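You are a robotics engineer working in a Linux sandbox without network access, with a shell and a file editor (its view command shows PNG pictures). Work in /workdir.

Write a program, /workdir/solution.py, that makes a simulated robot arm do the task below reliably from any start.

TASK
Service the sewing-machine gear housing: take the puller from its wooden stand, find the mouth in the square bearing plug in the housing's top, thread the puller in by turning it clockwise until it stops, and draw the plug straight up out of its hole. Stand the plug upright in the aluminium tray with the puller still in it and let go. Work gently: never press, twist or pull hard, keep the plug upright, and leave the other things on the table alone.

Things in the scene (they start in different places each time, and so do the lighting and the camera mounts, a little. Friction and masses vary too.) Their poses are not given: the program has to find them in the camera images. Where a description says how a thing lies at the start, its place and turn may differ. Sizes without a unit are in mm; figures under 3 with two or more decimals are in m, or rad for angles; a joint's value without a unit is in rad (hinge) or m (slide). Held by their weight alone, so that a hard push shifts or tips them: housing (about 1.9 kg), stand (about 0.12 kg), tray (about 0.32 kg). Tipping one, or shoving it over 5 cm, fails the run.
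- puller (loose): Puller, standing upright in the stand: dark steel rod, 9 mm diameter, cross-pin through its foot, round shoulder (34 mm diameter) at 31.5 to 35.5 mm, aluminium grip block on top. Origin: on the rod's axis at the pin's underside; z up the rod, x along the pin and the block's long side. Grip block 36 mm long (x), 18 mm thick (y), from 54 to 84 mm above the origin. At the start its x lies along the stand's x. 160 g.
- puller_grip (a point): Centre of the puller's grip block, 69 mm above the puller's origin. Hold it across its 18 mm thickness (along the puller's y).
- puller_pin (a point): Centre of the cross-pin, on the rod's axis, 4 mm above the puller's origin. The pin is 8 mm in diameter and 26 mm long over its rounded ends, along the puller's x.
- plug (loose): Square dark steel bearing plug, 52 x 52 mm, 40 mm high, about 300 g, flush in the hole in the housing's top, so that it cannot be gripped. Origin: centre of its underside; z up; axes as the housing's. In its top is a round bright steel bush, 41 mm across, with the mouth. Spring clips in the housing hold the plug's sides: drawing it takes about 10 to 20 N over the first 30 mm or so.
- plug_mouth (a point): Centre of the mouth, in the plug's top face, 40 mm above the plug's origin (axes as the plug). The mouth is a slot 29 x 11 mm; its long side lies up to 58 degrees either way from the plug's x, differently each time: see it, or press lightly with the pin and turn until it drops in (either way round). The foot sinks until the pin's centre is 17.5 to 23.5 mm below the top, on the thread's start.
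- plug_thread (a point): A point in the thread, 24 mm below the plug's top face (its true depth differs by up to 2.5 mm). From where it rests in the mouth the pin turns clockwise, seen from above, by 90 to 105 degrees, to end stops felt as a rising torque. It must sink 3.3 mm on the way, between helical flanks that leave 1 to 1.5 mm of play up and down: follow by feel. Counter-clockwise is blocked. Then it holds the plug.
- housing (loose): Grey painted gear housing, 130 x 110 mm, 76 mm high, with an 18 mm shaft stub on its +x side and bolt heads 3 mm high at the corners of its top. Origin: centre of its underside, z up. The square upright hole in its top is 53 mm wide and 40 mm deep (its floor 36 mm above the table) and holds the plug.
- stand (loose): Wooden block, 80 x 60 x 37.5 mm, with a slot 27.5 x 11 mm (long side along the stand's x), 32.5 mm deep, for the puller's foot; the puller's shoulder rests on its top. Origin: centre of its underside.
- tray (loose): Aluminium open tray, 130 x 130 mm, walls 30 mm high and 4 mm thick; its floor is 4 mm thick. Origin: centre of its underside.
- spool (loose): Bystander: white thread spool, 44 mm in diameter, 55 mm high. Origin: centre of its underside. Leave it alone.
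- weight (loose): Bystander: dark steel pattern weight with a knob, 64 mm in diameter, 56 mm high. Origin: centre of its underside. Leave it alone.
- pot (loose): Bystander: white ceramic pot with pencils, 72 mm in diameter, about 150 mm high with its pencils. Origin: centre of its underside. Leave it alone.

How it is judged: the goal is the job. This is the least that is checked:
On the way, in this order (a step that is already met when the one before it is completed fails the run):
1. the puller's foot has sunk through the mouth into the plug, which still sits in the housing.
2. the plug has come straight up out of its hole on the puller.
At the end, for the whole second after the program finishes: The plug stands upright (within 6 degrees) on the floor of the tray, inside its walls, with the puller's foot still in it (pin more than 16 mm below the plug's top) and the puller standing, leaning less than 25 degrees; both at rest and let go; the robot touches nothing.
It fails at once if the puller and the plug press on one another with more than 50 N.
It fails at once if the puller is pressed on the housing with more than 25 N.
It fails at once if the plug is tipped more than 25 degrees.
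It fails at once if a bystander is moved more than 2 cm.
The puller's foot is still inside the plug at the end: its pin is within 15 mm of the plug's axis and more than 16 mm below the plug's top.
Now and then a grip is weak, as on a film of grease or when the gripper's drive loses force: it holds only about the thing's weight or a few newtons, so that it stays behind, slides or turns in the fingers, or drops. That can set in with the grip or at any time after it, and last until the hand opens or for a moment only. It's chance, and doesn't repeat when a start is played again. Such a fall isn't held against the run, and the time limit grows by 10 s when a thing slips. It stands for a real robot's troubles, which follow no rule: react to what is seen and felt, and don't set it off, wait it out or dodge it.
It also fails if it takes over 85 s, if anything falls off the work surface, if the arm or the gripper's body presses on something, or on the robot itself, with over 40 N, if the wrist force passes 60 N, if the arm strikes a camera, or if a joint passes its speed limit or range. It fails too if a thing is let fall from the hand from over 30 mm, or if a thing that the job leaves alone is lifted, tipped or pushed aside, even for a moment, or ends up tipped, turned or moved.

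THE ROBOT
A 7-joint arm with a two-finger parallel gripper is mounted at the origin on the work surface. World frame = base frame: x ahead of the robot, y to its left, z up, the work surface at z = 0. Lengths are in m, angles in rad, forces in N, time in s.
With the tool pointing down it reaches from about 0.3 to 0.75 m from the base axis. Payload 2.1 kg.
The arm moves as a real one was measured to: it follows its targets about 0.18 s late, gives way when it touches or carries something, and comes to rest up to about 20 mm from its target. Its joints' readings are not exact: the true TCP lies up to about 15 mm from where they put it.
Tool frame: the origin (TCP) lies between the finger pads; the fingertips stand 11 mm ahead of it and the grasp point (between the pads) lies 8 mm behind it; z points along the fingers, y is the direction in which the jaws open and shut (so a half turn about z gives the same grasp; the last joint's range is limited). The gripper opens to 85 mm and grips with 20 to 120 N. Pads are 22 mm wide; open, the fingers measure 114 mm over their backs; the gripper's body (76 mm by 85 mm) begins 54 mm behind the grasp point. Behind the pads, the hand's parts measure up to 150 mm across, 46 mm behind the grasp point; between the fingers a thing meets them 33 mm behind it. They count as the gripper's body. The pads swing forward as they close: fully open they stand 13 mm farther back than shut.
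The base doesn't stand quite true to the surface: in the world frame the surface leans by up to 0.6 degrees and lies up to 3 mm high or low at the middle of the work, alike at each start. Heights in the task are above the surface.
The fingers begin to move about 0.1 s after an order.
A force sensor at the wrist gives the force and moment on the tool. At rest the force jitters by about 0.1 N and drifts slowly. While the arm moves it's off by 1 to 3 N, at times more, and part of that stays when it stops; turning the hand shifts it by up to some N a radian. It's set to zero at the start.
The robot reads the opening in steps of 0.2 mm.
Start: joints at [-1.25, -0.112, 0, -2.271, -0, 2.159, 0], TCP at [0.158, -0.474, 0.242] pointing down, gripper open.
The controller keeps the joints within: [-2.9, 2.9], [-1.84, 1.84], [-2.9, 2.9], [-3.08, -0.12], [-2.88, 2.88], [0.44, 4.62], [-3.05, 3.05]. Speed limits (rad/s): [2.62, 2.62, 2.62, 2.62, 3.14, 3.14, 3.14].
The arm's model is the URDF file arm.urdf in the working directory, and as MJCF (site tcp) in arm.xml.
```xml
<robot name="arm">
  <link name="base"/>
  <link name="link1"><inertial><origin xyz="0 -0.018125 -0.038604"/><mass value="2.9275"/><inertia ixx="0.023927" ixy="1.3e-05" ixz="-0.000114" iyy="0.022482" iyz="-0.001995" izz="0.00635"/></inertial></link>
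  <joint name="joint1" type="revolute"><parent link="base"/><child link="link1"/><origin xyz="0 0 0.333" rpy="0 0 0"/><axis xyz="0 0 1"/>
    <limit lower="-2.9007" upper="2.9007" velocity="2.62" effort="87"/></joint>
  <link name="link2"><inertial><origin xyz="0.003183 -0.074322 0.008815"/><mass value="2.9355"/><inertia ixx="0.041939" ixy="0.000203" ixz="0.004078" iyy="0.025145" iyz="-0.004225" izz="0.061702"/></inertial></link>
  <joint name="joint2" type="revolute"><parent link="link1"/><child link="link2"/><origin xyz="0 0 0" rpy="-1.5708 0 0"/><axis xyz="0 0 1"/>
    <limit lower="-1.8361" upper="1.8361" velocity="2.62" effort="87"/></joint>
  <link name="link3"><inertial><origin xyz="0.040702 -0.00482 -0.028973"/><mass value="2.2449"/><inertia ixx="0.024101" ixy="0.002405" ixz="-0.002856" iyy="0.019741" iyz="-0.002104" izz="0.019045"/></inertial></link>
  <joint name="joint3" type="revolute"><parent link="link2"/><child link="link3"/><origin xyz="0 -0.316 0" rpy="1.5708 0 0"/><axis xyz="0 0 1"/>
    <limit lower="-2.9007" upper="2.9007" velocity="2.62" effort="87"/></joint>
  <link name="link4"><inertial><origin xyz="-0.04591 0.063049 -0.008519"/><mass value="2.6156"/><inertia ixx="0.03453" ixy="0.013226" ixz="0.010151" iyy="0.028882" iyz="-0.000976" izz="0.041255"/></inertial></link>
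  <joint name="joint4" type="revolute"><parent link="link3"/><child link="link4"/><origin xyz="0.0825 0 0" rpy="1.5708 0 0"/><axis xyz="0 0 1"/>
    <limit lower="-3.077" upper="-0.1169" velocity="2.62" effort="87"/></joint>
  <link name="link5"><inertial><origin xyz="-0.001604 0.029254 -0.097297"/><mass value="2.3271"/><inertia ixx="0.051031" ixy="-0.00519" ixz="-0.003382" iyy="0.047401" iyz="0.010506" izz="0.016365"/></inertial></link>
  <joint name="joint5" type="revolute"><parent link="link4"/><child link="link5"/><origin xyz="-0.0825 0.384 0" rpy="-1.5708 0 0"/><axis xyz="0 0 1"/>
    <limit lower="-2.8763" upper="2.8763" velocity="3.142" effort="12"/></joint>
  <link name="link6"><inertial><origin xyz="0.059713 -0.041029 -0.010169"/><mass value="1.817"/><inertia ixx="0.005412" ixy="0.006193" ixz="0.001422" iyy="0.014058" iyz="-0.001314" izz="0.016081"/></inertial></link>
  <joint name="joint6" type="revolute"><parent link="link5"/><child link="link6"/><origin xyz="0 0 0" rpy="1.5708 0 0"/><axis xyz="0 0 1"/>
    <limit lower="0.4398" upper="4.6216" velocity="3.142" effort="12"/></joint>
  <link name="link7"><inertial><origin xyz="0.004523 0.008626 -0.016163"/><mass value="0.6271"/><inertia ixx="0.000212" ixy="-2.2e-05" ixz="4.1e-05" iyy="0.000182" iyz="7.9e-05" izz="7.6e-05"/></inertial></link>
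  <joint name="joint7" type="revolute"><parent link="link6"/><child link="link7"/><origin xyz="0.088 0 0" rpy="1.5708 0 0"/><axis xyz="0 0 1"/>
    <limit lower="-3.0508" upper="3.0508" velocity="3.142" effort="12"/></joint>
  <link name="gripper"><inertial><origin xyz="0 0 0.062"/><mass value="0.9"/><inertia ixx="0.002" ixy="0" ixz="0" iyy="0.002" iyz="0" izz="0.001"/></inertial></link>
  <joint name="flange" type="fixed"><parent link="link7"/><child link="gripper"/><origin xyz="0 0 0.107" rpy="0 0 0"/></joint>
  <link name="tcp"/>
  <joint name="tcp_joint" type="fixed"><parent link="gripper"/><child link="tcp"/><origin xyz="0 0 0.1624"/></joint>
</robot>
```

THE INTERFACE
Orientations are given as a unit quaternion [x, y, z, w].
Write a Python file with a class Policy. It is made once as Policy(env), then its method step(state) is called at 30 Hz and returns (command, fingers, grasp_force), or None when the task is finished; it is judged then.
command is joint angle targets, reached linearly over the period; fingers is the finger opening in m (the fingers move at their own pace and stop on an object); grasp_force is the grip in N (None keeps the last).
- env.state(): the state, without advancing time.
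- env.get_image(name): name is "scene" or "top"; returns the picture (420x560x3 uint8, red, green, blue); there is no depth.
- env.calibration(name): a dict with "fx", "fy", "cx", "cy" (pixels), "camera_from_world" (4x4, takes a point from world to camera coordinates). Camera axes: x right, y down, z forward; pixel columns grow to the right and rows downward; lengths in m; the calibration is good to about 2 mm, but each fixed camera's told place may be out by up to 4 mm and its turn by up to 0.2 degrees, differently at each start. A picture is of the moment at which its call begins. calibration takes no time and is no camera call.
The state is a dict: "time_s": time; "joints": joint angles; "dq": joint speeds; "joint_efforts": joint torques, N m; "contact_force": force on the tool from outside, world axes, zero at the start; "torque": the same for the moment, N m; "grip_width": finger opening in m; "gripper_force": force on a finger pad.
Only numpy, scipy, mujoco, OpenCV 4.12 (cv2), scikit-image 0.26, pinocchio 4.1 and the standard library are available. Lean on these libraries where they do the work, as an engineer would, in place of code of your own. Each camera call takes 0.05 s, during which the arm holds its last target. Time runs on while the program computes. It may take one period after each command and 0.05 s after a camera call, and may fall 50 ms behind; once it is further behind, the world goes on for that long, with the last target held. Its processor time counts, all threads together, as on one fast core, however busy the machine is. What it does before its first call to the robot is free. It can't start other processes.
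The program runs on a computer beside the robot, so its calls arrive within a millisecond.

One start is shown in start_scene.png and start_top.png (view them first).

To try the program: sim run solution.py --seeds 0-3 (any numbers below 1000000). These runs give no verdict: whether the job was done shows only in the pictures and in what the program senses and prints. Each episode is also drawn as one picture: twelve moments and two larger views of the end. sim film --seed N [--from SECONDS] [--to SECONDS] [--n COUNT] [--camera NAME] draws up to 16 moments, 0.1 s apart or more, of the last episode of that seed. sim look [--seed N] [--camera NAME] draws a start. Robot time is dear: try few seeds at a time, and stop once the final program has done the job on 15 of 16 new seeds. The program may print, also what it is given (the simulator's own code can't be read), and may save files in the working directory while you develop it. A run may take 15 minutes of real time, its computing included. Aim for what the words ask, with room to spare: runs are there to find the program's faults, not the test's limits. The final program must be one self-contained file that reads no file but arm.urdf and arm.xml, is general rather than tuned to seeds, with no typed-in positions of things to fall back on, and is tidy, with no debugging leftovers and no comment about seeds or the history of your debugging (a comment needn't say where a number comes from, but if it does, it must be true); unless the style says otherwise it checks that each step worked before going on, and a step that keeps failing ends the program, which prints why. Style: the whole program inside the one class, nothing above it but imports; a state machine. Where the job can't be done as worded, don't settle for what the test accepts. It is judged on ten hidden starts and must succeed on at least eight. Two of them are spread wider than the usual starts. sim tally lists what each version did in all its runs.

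```bash
cd /workdir; ls -la; cat arm.xml; sim --help; nproc
```

View /workdir/start_scene.png

View /workdir/start_top.png

```text
total 580
drwxr-xr-x  3 agent agent   4096 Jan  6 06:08 .
drwxr-xr-x 23 root  root    4096 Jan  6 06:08 ..
-rw-r--r--  1 agent agent   3548 Jan  1  1970 arm.urdf
-rw-r--r--  1 agent agent   2521 Jan  1  1970 arm.xml
drwxr-xr-x  2 agent agent   4096 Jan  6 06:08 pics
-rw-r--r--  1 agent agent 293306 Jan  1  1970 start_scene.png
-rw-r--r--  1 agent agent 277335 Jan  1  1970 start_top.png
<mujoco model="arm">
  <compiler angle="radian" eulerseq="XYZ"/>
  <worldbody>
    <body name="link1" pos="0 0 0.333" euler="0 0 0">
      <joint name="joint1" axis="0 0 1" range="-2.9007 2.9007" armature="0.0347"/>
      <inertial pos="0 -0.018125 -0.038604" mass="2.9275" fullinertia="0.023927 0.022482 0.00635 1.3e-05 -0.000114 -0.001995"/>
      <body name="link2" pos="0 0 0" euler="-1.5708 0 0">
        <joint name="joint2" axis="0 0 1" range="-1.8361 1.8361" armature="0.0878"/>
        <inertial pos="0.003183 -0.074322 0.008815" mass="2.9355" fullinertia="0.041939 0.025145 0.061702 0.000203 0.004078 -0.004225"/>
        <body name="link3" pos="0 -0.316 0" euler="1.5708 0 0">
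          <joint name="joint3" axis="0 0 1" range="-2.9007 2.9007" armature="0.0958"/>
          <inertial pos="0.040702 -0.00482 -0.028973" mass="2.2449" fullinertia="0.024101 0.019741 0.019045 0.002405 -0.002856 -0.002104"/>
          <body name="link4" pos="0.0825 0 0" euler="1.5708 0 0">
            <joint name="joint4" axis="0 0 1" range="-3.077 -0.1169" armature="0.032"/>
            <inertial pos="-0.04591 0.063049 -0.008519" mass="2.6156" fullinertia="0.03453 0.028882 0.041255 0.013226 0.010151 -0.000976"/>
            <body name="link5" pos="-0.0825 0.384 0" euler="-1.5708 0 0">
              <joint name="joint5" axis="0 0 1" range="-2.8763 2.8763" armature="0.0621"/>
              <inertial pos="-0.001604 0.029254 -0.097297" mass="2.3271" fullinertia="0.051031 0.047401 0.016365 -0.00519 -0.003382 0.010506"/>
              <body name="link6" pos="0 0 0" euler="1.5708 0 0">
                <joint name="joint6" axis="0 0 1" range="0.4398 4.6216" armature="0.0664"/>
                <inertial pos="0.059713 -0.041029 -0.010169" mass="1.817" fullinertia="0.005412 0.014058 0.016081 0.006193 0.001422 -0.001314"/>
                <body name="link7" pos="0.088 0 0" euler="1.5708 0 0">
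                  <joint name="joint7" axis="0 0 1" range="-3.0508 3.0508" armature="0.021"/>
                  <inertial pos="0.004523 0.008626 -0.016163" mass="0.6271" fullinertia="0.000212 0.000182 7.6e-05 -2.2e-05 4.1e-05 7.9e-05"/>
                  <body name="gripper" pos="0 0 0.107" euler="0 0 0">
                    <inertial pos="0 0 0.062" mass="0.9" diaginertia="0.002 0.002 0.001"/>
                    <site name="tcp" pos="0 0 0.1624"/>
                  </body>
                </body>
              </body>
            </body>
          </body>
        </body>
      </body>
    </body>
  </worldbody>
</mujoco>usage: sim [-h] {run,look,film,tally} ...

positional arguments:
  {run,look,film,tally}

options:
  -h, --help            show this help message and exit
4
```

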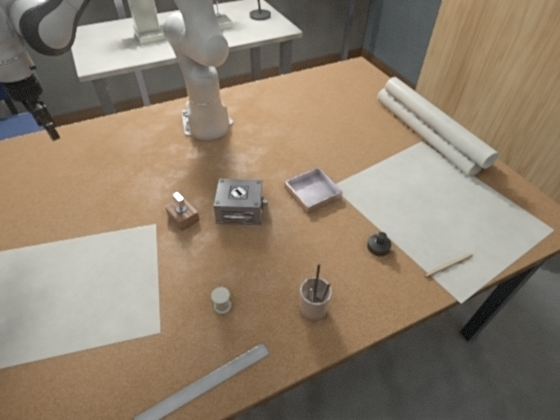

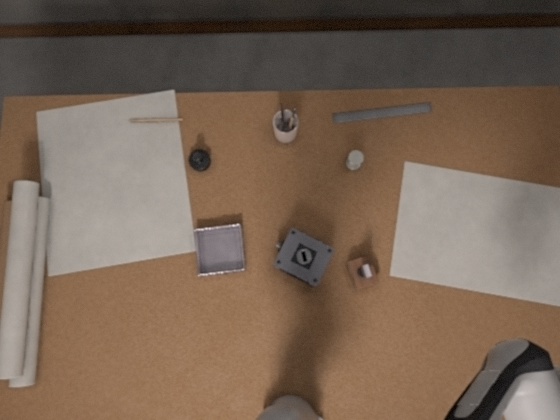

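```bash
cd /workdir; ls -la . pics; for c in run look film tally; do sim $c --help; done; sim tally; python3 -c "import sys,mujoco,numpy;print(sys.version,mujoco.__version__,numpy.__version__)"; python3 -c "import matplotlib;print(matplotlib.__version__)"
```

```text
.:
total 580
drwxr-xr-x  3 agent agent   4096 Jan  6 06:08 .
drwxr-xr-x 23 root  root    4096 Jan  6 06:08 ..
-rw-r--r--  1 agent agent   3548 Jan  1  1970 arm.urdf
-rw-r--r--  1 agent agent   2521 Jan  1  1970 arm.xml
drwxr-xr-x  2 agent agent   4096 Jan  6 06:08 pics
-rw-r--r--  1 agent agent 293306 Jan  1  1970 start_scene.png
-rw-r--r--  1 agent agent 277335 Jan  1  1970 start_top.png

pics:
total 8
drwxr-xr-x 2 agent agent 4096 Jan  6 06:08 .
drwxr-xr-x 3 agent agent 4096 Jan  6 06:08 ..
usage: sim run [-h] [--seeds SEEDS] [--film] program

positional arguments:
  program

options:
  -h, --help     show this help message and exit
  --seeds SEEDS
  --film
usage: sim look [-h] [--seed SEED] [--camera CAMERA]

options:
  -h, --help       show this help message and exit
  --seed SEED
  --camera CAMERA
usage: sim film [-h] [--seed SEED] [--from START] [--to STOP] [--n N]
                [--camera CAMERA]

options:
  -h, --help       show this help message and exit
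  --seed SEED
  --from START
  --to STOP
  --n N
  --camera CAMERA
usage: sim tally [-h] [program]

positional arguments:
  program

options:
  -h, --help  show this help message and exit
no runs yet
3.13.15 (main, Aug  5 2026, 12:25:43) [GCC 15.3.0] 3.10.0 2.3.5
Traceback (most recent call last):
  File "<string>", line 1, in <module>
    import matplotlib;print(matplotlib.__version__)
    ^^^^^^^^^^^^^^^^^
ModuleNotFoundError: No module named 'matplotlib'
```

```bash
cd /workdir; mkdir -p dev data; cat > dev/grab.py <<'E'
import numpy as np, pickle, hashlib, time
class Policy:
    def __init__(s, env): s.env=env
    def step(s, st):
        e=s.env
        d={'cal':{n:e.calibration(n) for n in('scene','top')},'img':{n:[e.get_image(n) for _ in range(4)] for n in('scene','top')},'st':st}
        h=hashlib.md5(np.array(d['cal']['top']['camera_from_world']).tobytes()).hexdigest()[:6]
        pickle.dump(d,open(f'/workdir/data/g_{h}.pkl','wb'))
        print('ID',h)
        return None
E
time sim run dev/grab.py --seeds 0-15; ls data pics
```

```text
seed 0: ran (1.7 s)
  peaks (forces smoothed over 0.04 s; joint_speed as a share of its limit): {'wrist_N': 0.04, 'joint_speed': 0.0}
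  printed:
    ID 3cccbf
seed 1: ran (1.7 s)
  peaks (forces smoothed over 0.04 s; joint_speed as a share of its limit): {'wrist_N': 0.04, 'joint_speed': 0.0}
  printed:
    ID 390b8f
seed 2: ran (1.7 s)
  peaks (forces smoothed over 0.04 s; joint_speed as a share of its limit): {'wrist_N': 0.04, 'joint_speed': 0.0}
  printed:
    ID 3f1bdd
seed 3: ran (1.7 s)
  peaks (forces smoothed over 0.04 s; joint_speed as a share of its limit): {'wrist_N': 0.04, 'joint_speed': 0.0}
  printed:
    ID 624d8c
seed 4: ran (1.7 s)
  peaks (forces smoothed over 0.04 s; joint_speed as a share of its limit): {'wrist_N': 0.04, 'joint_speed': 0.0}
  printed:
    ID 37134b
seed 5: ran (1.7 s)
  peaks (forces smoothed over 0.04 s; joint_speed as a share of its limit): {'wrist_N': 0.04, 'joint_speed': 0.0}
  printed:
    ID f1b48b
seed 6: ran (1.7 s)
  peaks (forces smoothed over 0.04 s; joint_speed as a share of its limit): {'wrist_N': 0.04, 'joint_speed': 0.0}
  printed:
    ID 3a7b5c
seed 7: ran (1.7 s)
  peaks (forces smoothed over 0.04 s; joint_speed as a share of its limit): {'wrist_N': 0.04, 'joint_speed': 0.0}
  printed:
    ID 923940
seed 8: ran (1.7 s)
  peaks (forces smoothed over 0.04 s; joint_speed as a share of its limit): {'wrist_N': 0.04, 'joint_speed': 0.0}
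  printed:
    ID a11858
seed 9: ran (1.7 s)
  peaks (forces smoothed over 0.04 s; joint_speed as a share of its limit): {'wrist_N': 0.04, 'joint_speed': 0.0}
  printed:
    ID 844c1b
seed 10: ran (1.7 s)
  peaks (forces smoothed over 0.04 s; joint_speed as a share of its limit): {'wrist_N': 0.04, 'joint_speed': 0.0}
  printed:
    ID cb224f
seed 11: ran (1.7 s)
  peaks (forces smoothed over 0.04 s; joint_speed as a share of its limit): {'wrist_N': 0.04, 'joint_speed': 0.0}
  printed:
    ID a2b173
seed 12: ran (1.7 s)
  peaks (forces smoothed over 0.04 s; joint_speed as a share of its limit): {'wrist_N': 0.04, 'joint_speed': 0.0}
  printed:
    ID cecc8a
seed 13: ran (1.7 s)
  peaks (forces smoothed over 0.04 s; joint_speed as a share of its limit): {'wrist_N': 0.04, 'joint_speed': 0.0}
  printed:
    ID 75bf18
seed 14: ran (1.7 s)
  peaks (forces smoothed over 0.04 s; joint_speed as a share of its limit): {'wrist_N': 0.04, 'joint_speed': 0.0}
  printed:
    ID 40cada
seed 15: ran (1.7 s)
  peaks (forces smoothed over 0.04 s; joint_speed as a share of its limit): {'wrist_N': 0.04, 'joint_speed': 0.0}
  printed:
    ID a662a0
16 run
data:
g_37134b.pkl
g_390b8f.pkl
g_3a7b5c.pkl
g_3cccbf.pkl
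g_3f1bdd.pkl
g_40cada.pkl
g_624d8c.pkl
g_75bf18.pkl
g_844c1b.pkl
g_923940.pkl
g_a11858.pkl
g_a2b173.pkl
g_a662a0.pkl
g_cb224f.pkl
g_cecc8a.pkl
g_f1b48b.pkl

pics:

real	0m19.498s
user	0m0.022s
sys	0m0.008s
```

```bash
cd /workdir; i=0; for h in 3cccbf 390b8f 3f1bdd 624d8c 37134b f1b48b 3a7b5c 923940 a11858 844c1b cb224f a2b173 cecc8a 75bf18 40cada a662a0; do mv data/g_$h.pkl data/s$i.pkl; i=$((i+1)); done
cat > dev/v1.py <<'E'
import pickle,numpy as np,cv2
np.set_printoptions(precision=3,suppress=True)
D=[pickle.load(open(f'data/s{i}.pkl','rb')) for i in range(16)]
print(D[0]['st'])
for d in D[:4]:
  for n,c in d['cal'].items():
    T=np.linalg.inv(c['camera_from_world']);print(n,c['fx'],c['fy'],c['cx'],c['cy'],T[:3,3],T[:3,2],list(c), np.std(np.array(d['img'][n],float),axis=0,ddof=1).mean())
for n,sl in(('top',np.s_[80:350,130:450]),('scene',np.s_[110:380,110:430])):
  t=[np.mean(d['img'][n],0).astype('uint8')[sl][...,::-1] for d in D]
  cv2.imwrite(f'pics/all_{n}.png',cv2.resize(np.vstack([np.hstack(t[i:i+4]) for i in range(0,16,4)]),None,fx=1.4,fy=1.4,interpolation=cv2.INTER_CUBIC))
E
python3 dev/v1.py
```

View /workdir/pics/all_top.png

View /workdir/pics/all_scene.png

```text
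{'time_s': 0.0, 'joints': array([-1.25 , -0.11 ,  0.   , -2.271,  0.   ,  2.159,  0.   ]), 'dq': array([-0.004, -0.002, -0.003, -0.001,  0.002,  0.006,  0.001]), 'joint_efforts': array([  0.096, -27.259,   0.051,  22.986,   0.657,   2.442,   0.04 ]), 'contact_force': array([0., 0., 0.]), 'torque': array([-0.003, -0.002, -0.005]), 'gripper_force': 0.0, 'grip_width': 0.085491}
scene 379.00956193443096 379.00956193443096 278.5490467698893 209.2995319822439 [ 1.167 -0.26   0.875] [-0.584  0.268 -0.766] ['fx', 'fy', 'cx', 'cy', 'camera_from_world'] 1.2487926543530572
top 434.3603625138946 434.3603625138946 283.84549393403546 209.65709639334798 [0.353 0.014 1.232] [ 0.18  -0.006 -0.984] ['fx', 'fy', 'cx', 'cy', 'camera_from_world'] 1.3465066031740294
scene 379.00956193443096 379.00956193443096 278.5490467698893 209.2995319822439 [ 1.169 -0.282  0.839] [-0.594  0.302 -0.745] ['fx', 'fy', 'cx', 'cy', 'camera_from_world'] 1.305660794755275
top 434.3603625138946 434.3603625138946 283.84549393403546 209.65709639334798 [0.338 0.024 1.255] [ 0.188 -0.004 -0.982] ['fx', 'fy', 'cx', 'cy', 'camera_from_world'] 1.3841765403360382
scene 379.00956193443096 379.00956193443096 278.5490467698893 209.2995319822439 [ 1.187 -0.256  0.863] [-0.594  0.251 -0.764] ['fx', 'fy', 'cx', 'cy', 'camera_from_world'] 1.2526654008674047
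top 434.3603625138946 434.3603625138946 283.84549393403546 209.65709639334798 [0.348 0.042 1.258] [ 0.183 -0.028 -0.983] ['fx', 'fy', 'cx', 'cy', 'camera_from_world'] 1.4812849734862612
scene 379.00956193443096 379.00956193443096 278.5490467698893 209.2995319822439 [ 1.186 -0.272  0.864] [-0.59   0.265 -0.762] ['fx', 'fy', 'cx', 'cy', 'camera_from_world'] 1.2534655952494616
top 434.3603625138946 434.3603625138946 283.84549393403546 209.65709639334798 [0.361 0.025 1.259] [ 0.155  0.007 -0.988] ['fx', 'fy', 'cx', 'cy', 'camera_from_world'] 1.4327483881656549
```

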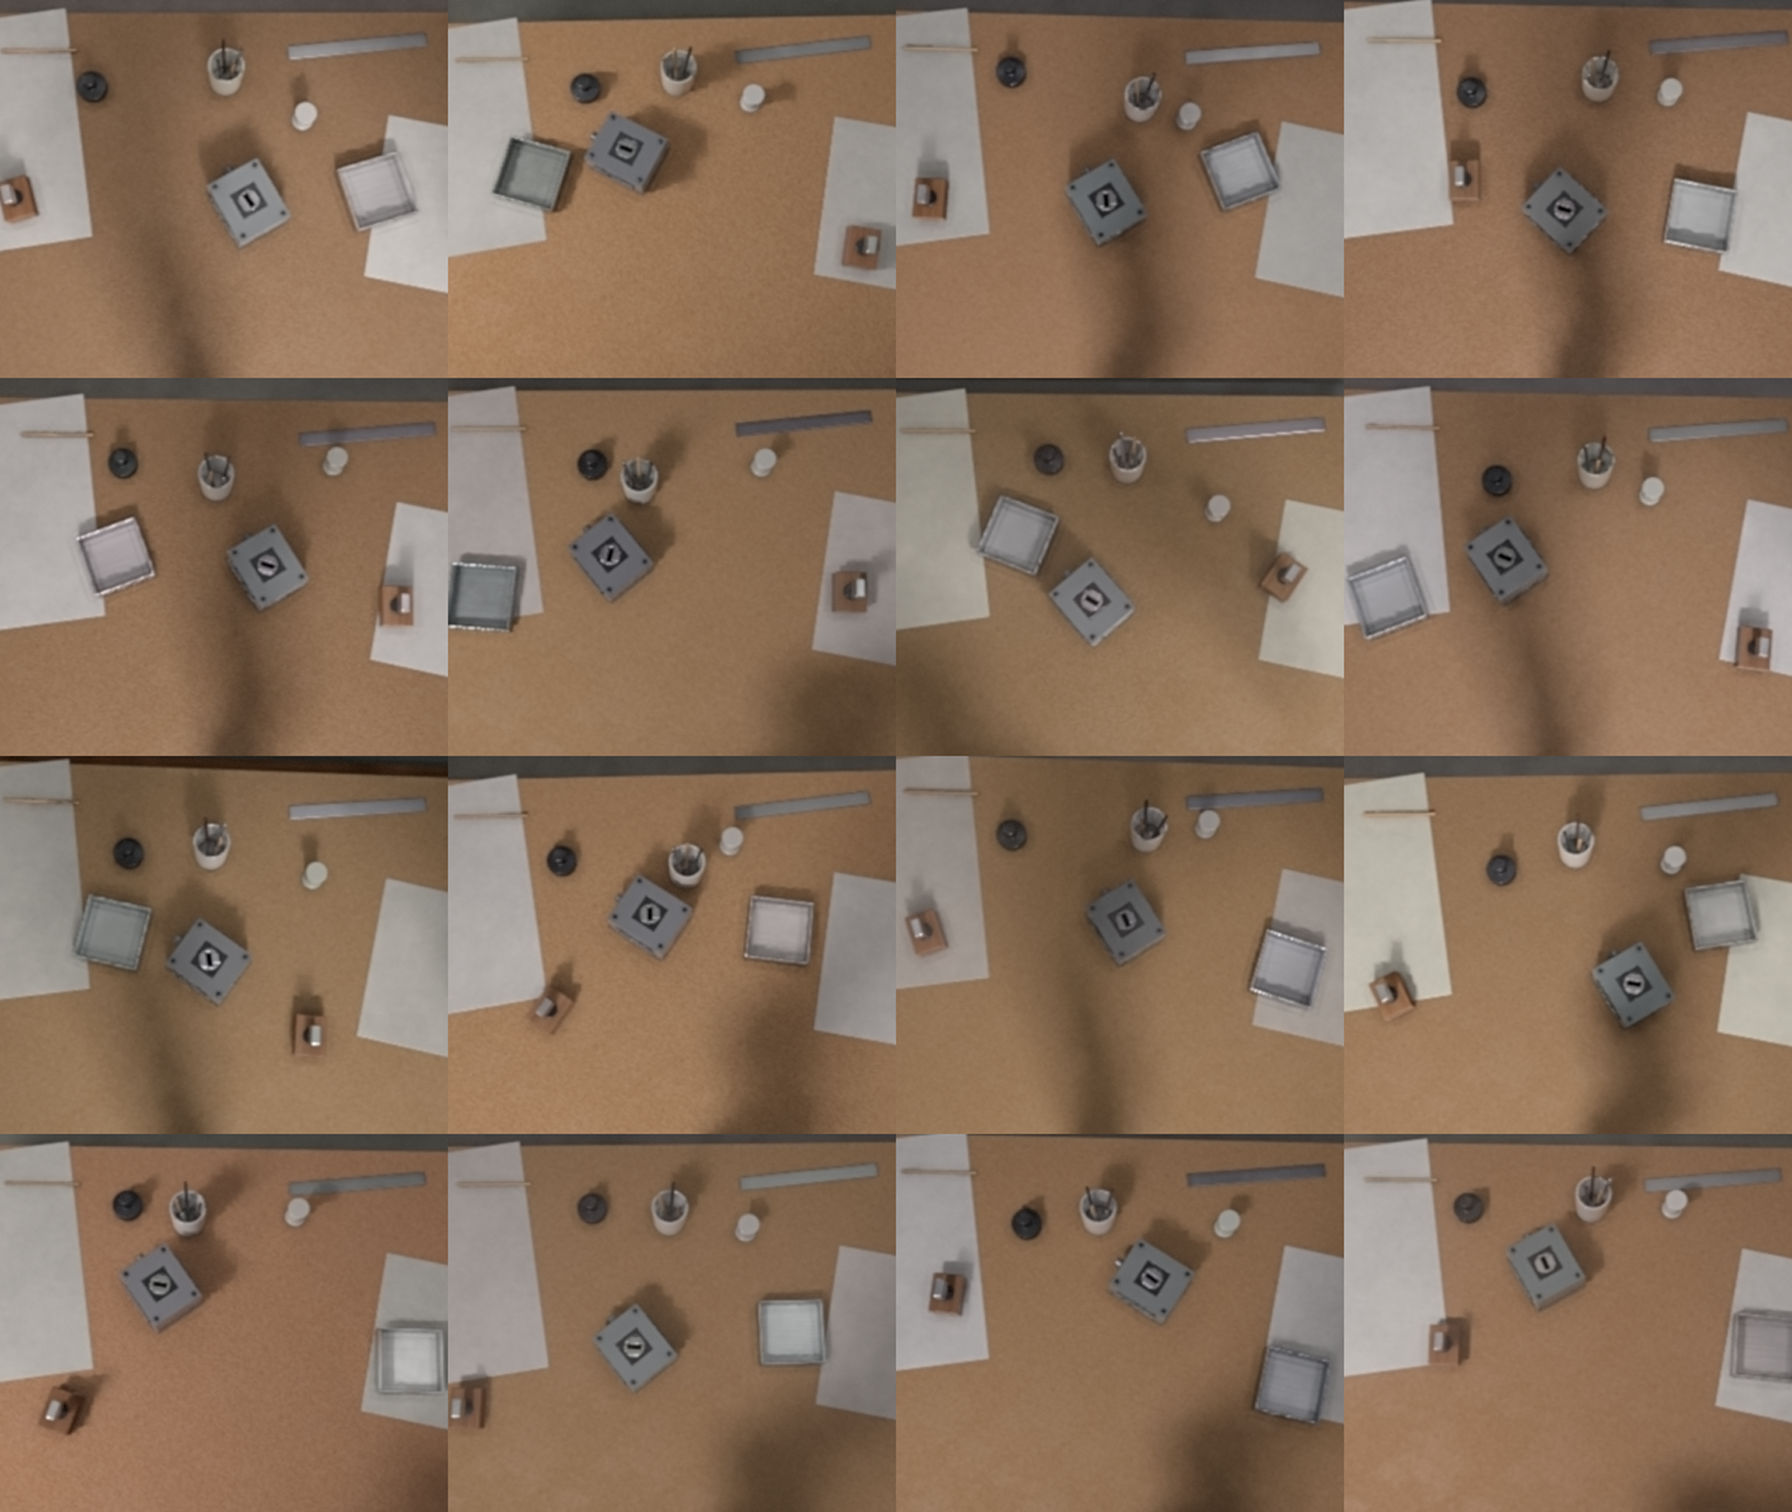

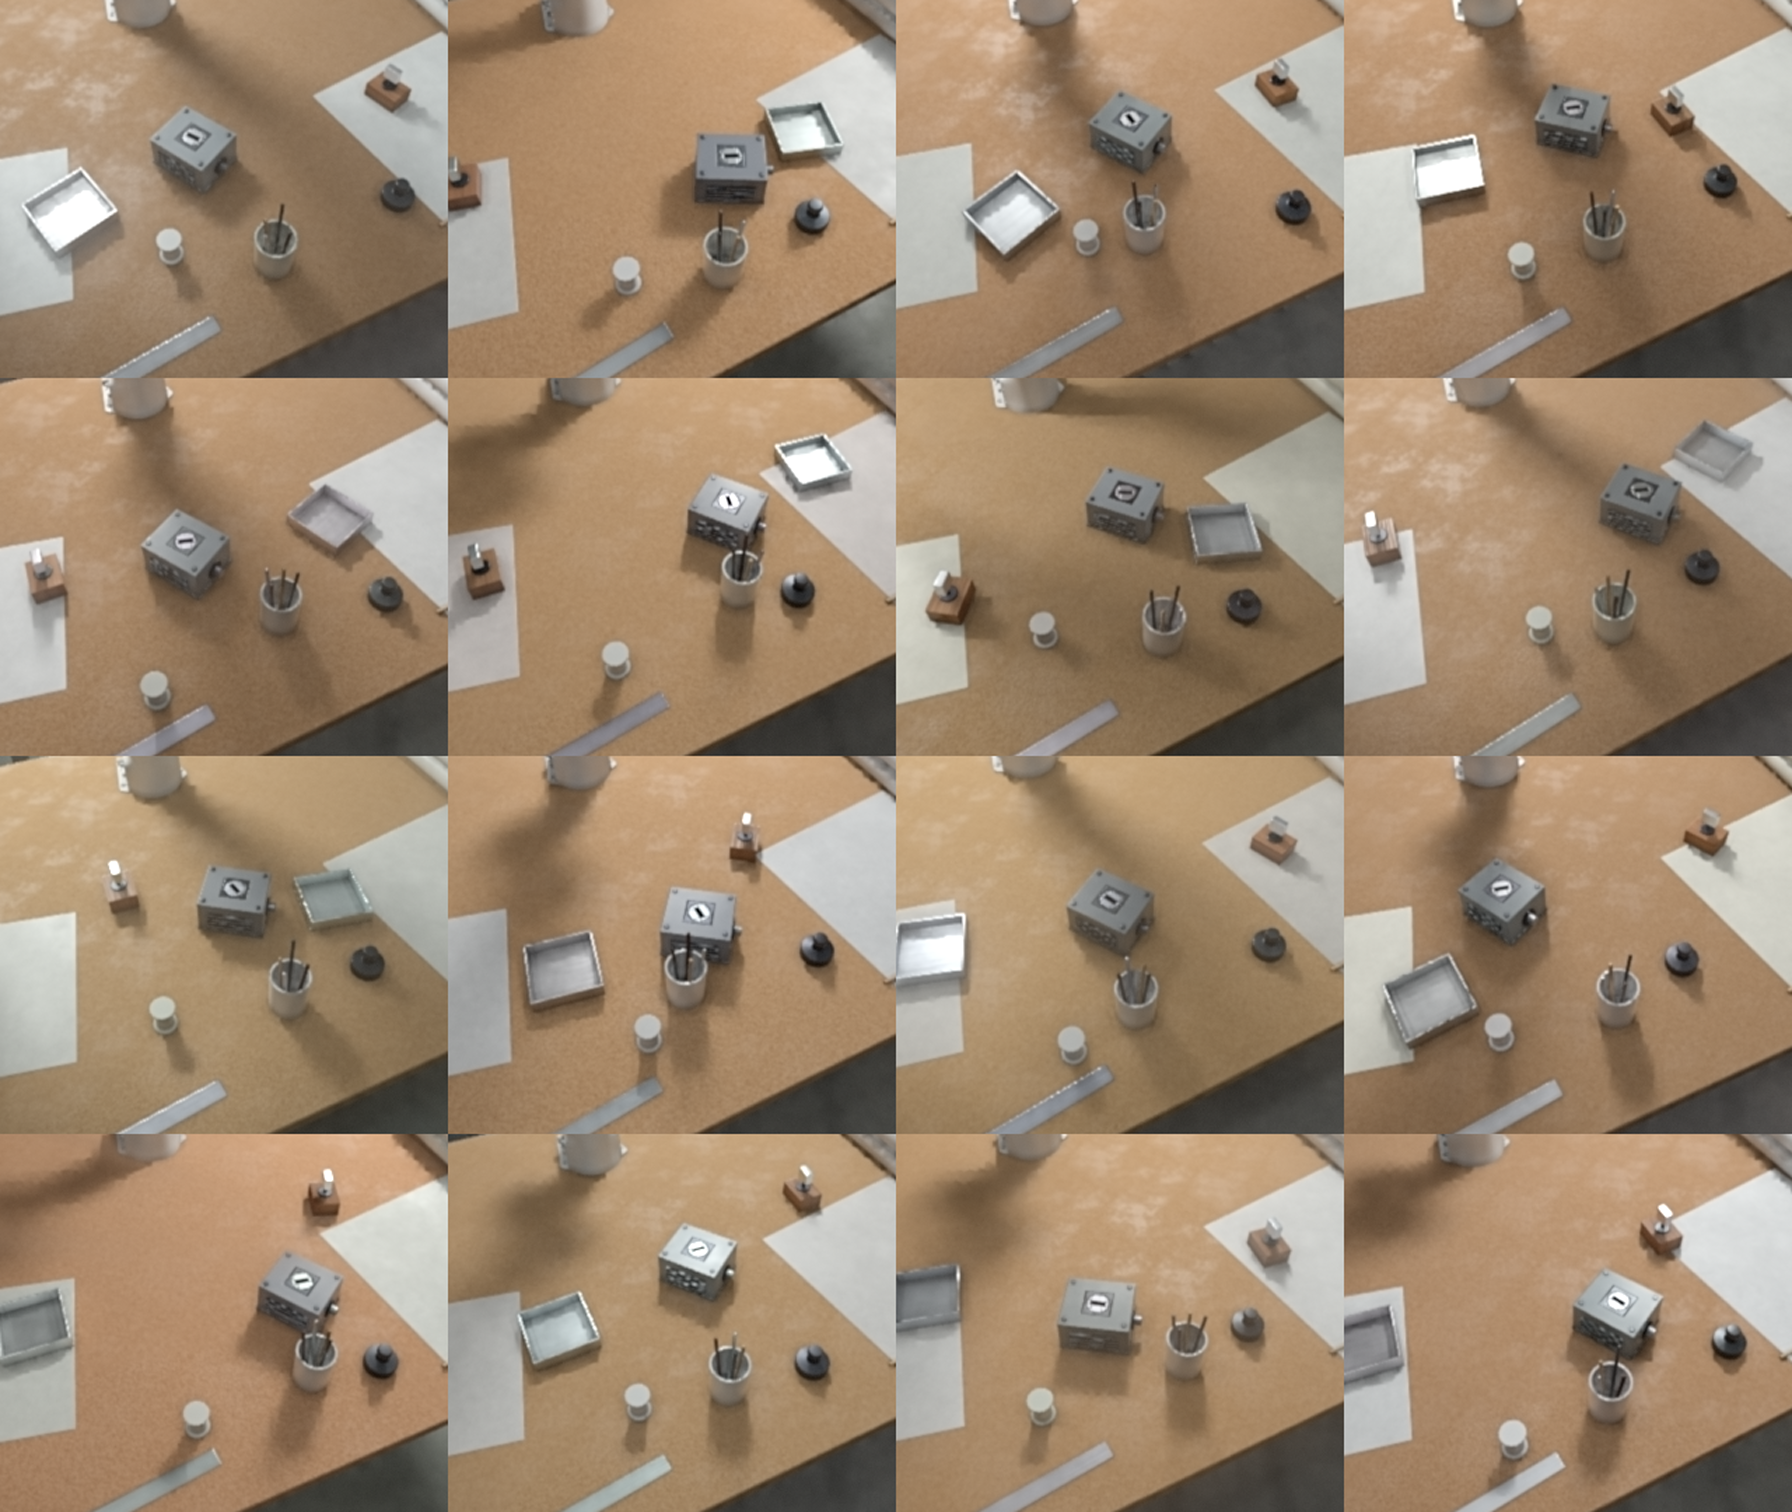

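```bash
cd /workdir; cat > dev/v2.py <<'E'
import pickle,numpy as np,cv2
D=[pickle.load(open(f'data/s{i}.pkl','rb')) for i in range(16)]
def crop(i,n,X,Y):
  ox,oy=(130,80) if n=='top' else (110,110)
  x=int(X/1.4-320*(i%4)+ox);y=int(Y/1.4-270*(i//4)+oy)
  im=np.mean(D[i]['img'][n],0).astype('uint8')[y-36:y+36,x-36:x+36,::-1]
  return cv2.resize(im,None,fx=5,fy=5,interpolation=cv2.INTER_CUBIC)
rows=[[crop(0,'top',247,200),crop(0,'scene',195,145),crop(0,'top',15,197),crop(0,'scene',390,88)],
[crop(9,'top',650,915),crop(9,'scene',700,920),crop(9,'top',550,1008),crop(9,'scene',745,840)],
[crop(7,'top',1385,597),crop(7,'scene',1715,450),crop(3,'top',1465,178),crop(3,'scene',1672,112)]]
cv2.imwrite('pics/z.png',np.vstack([np.hstack(r) for r in rows]))
E
python3 dev/v2.py
```

View /workdir/pics/z.png

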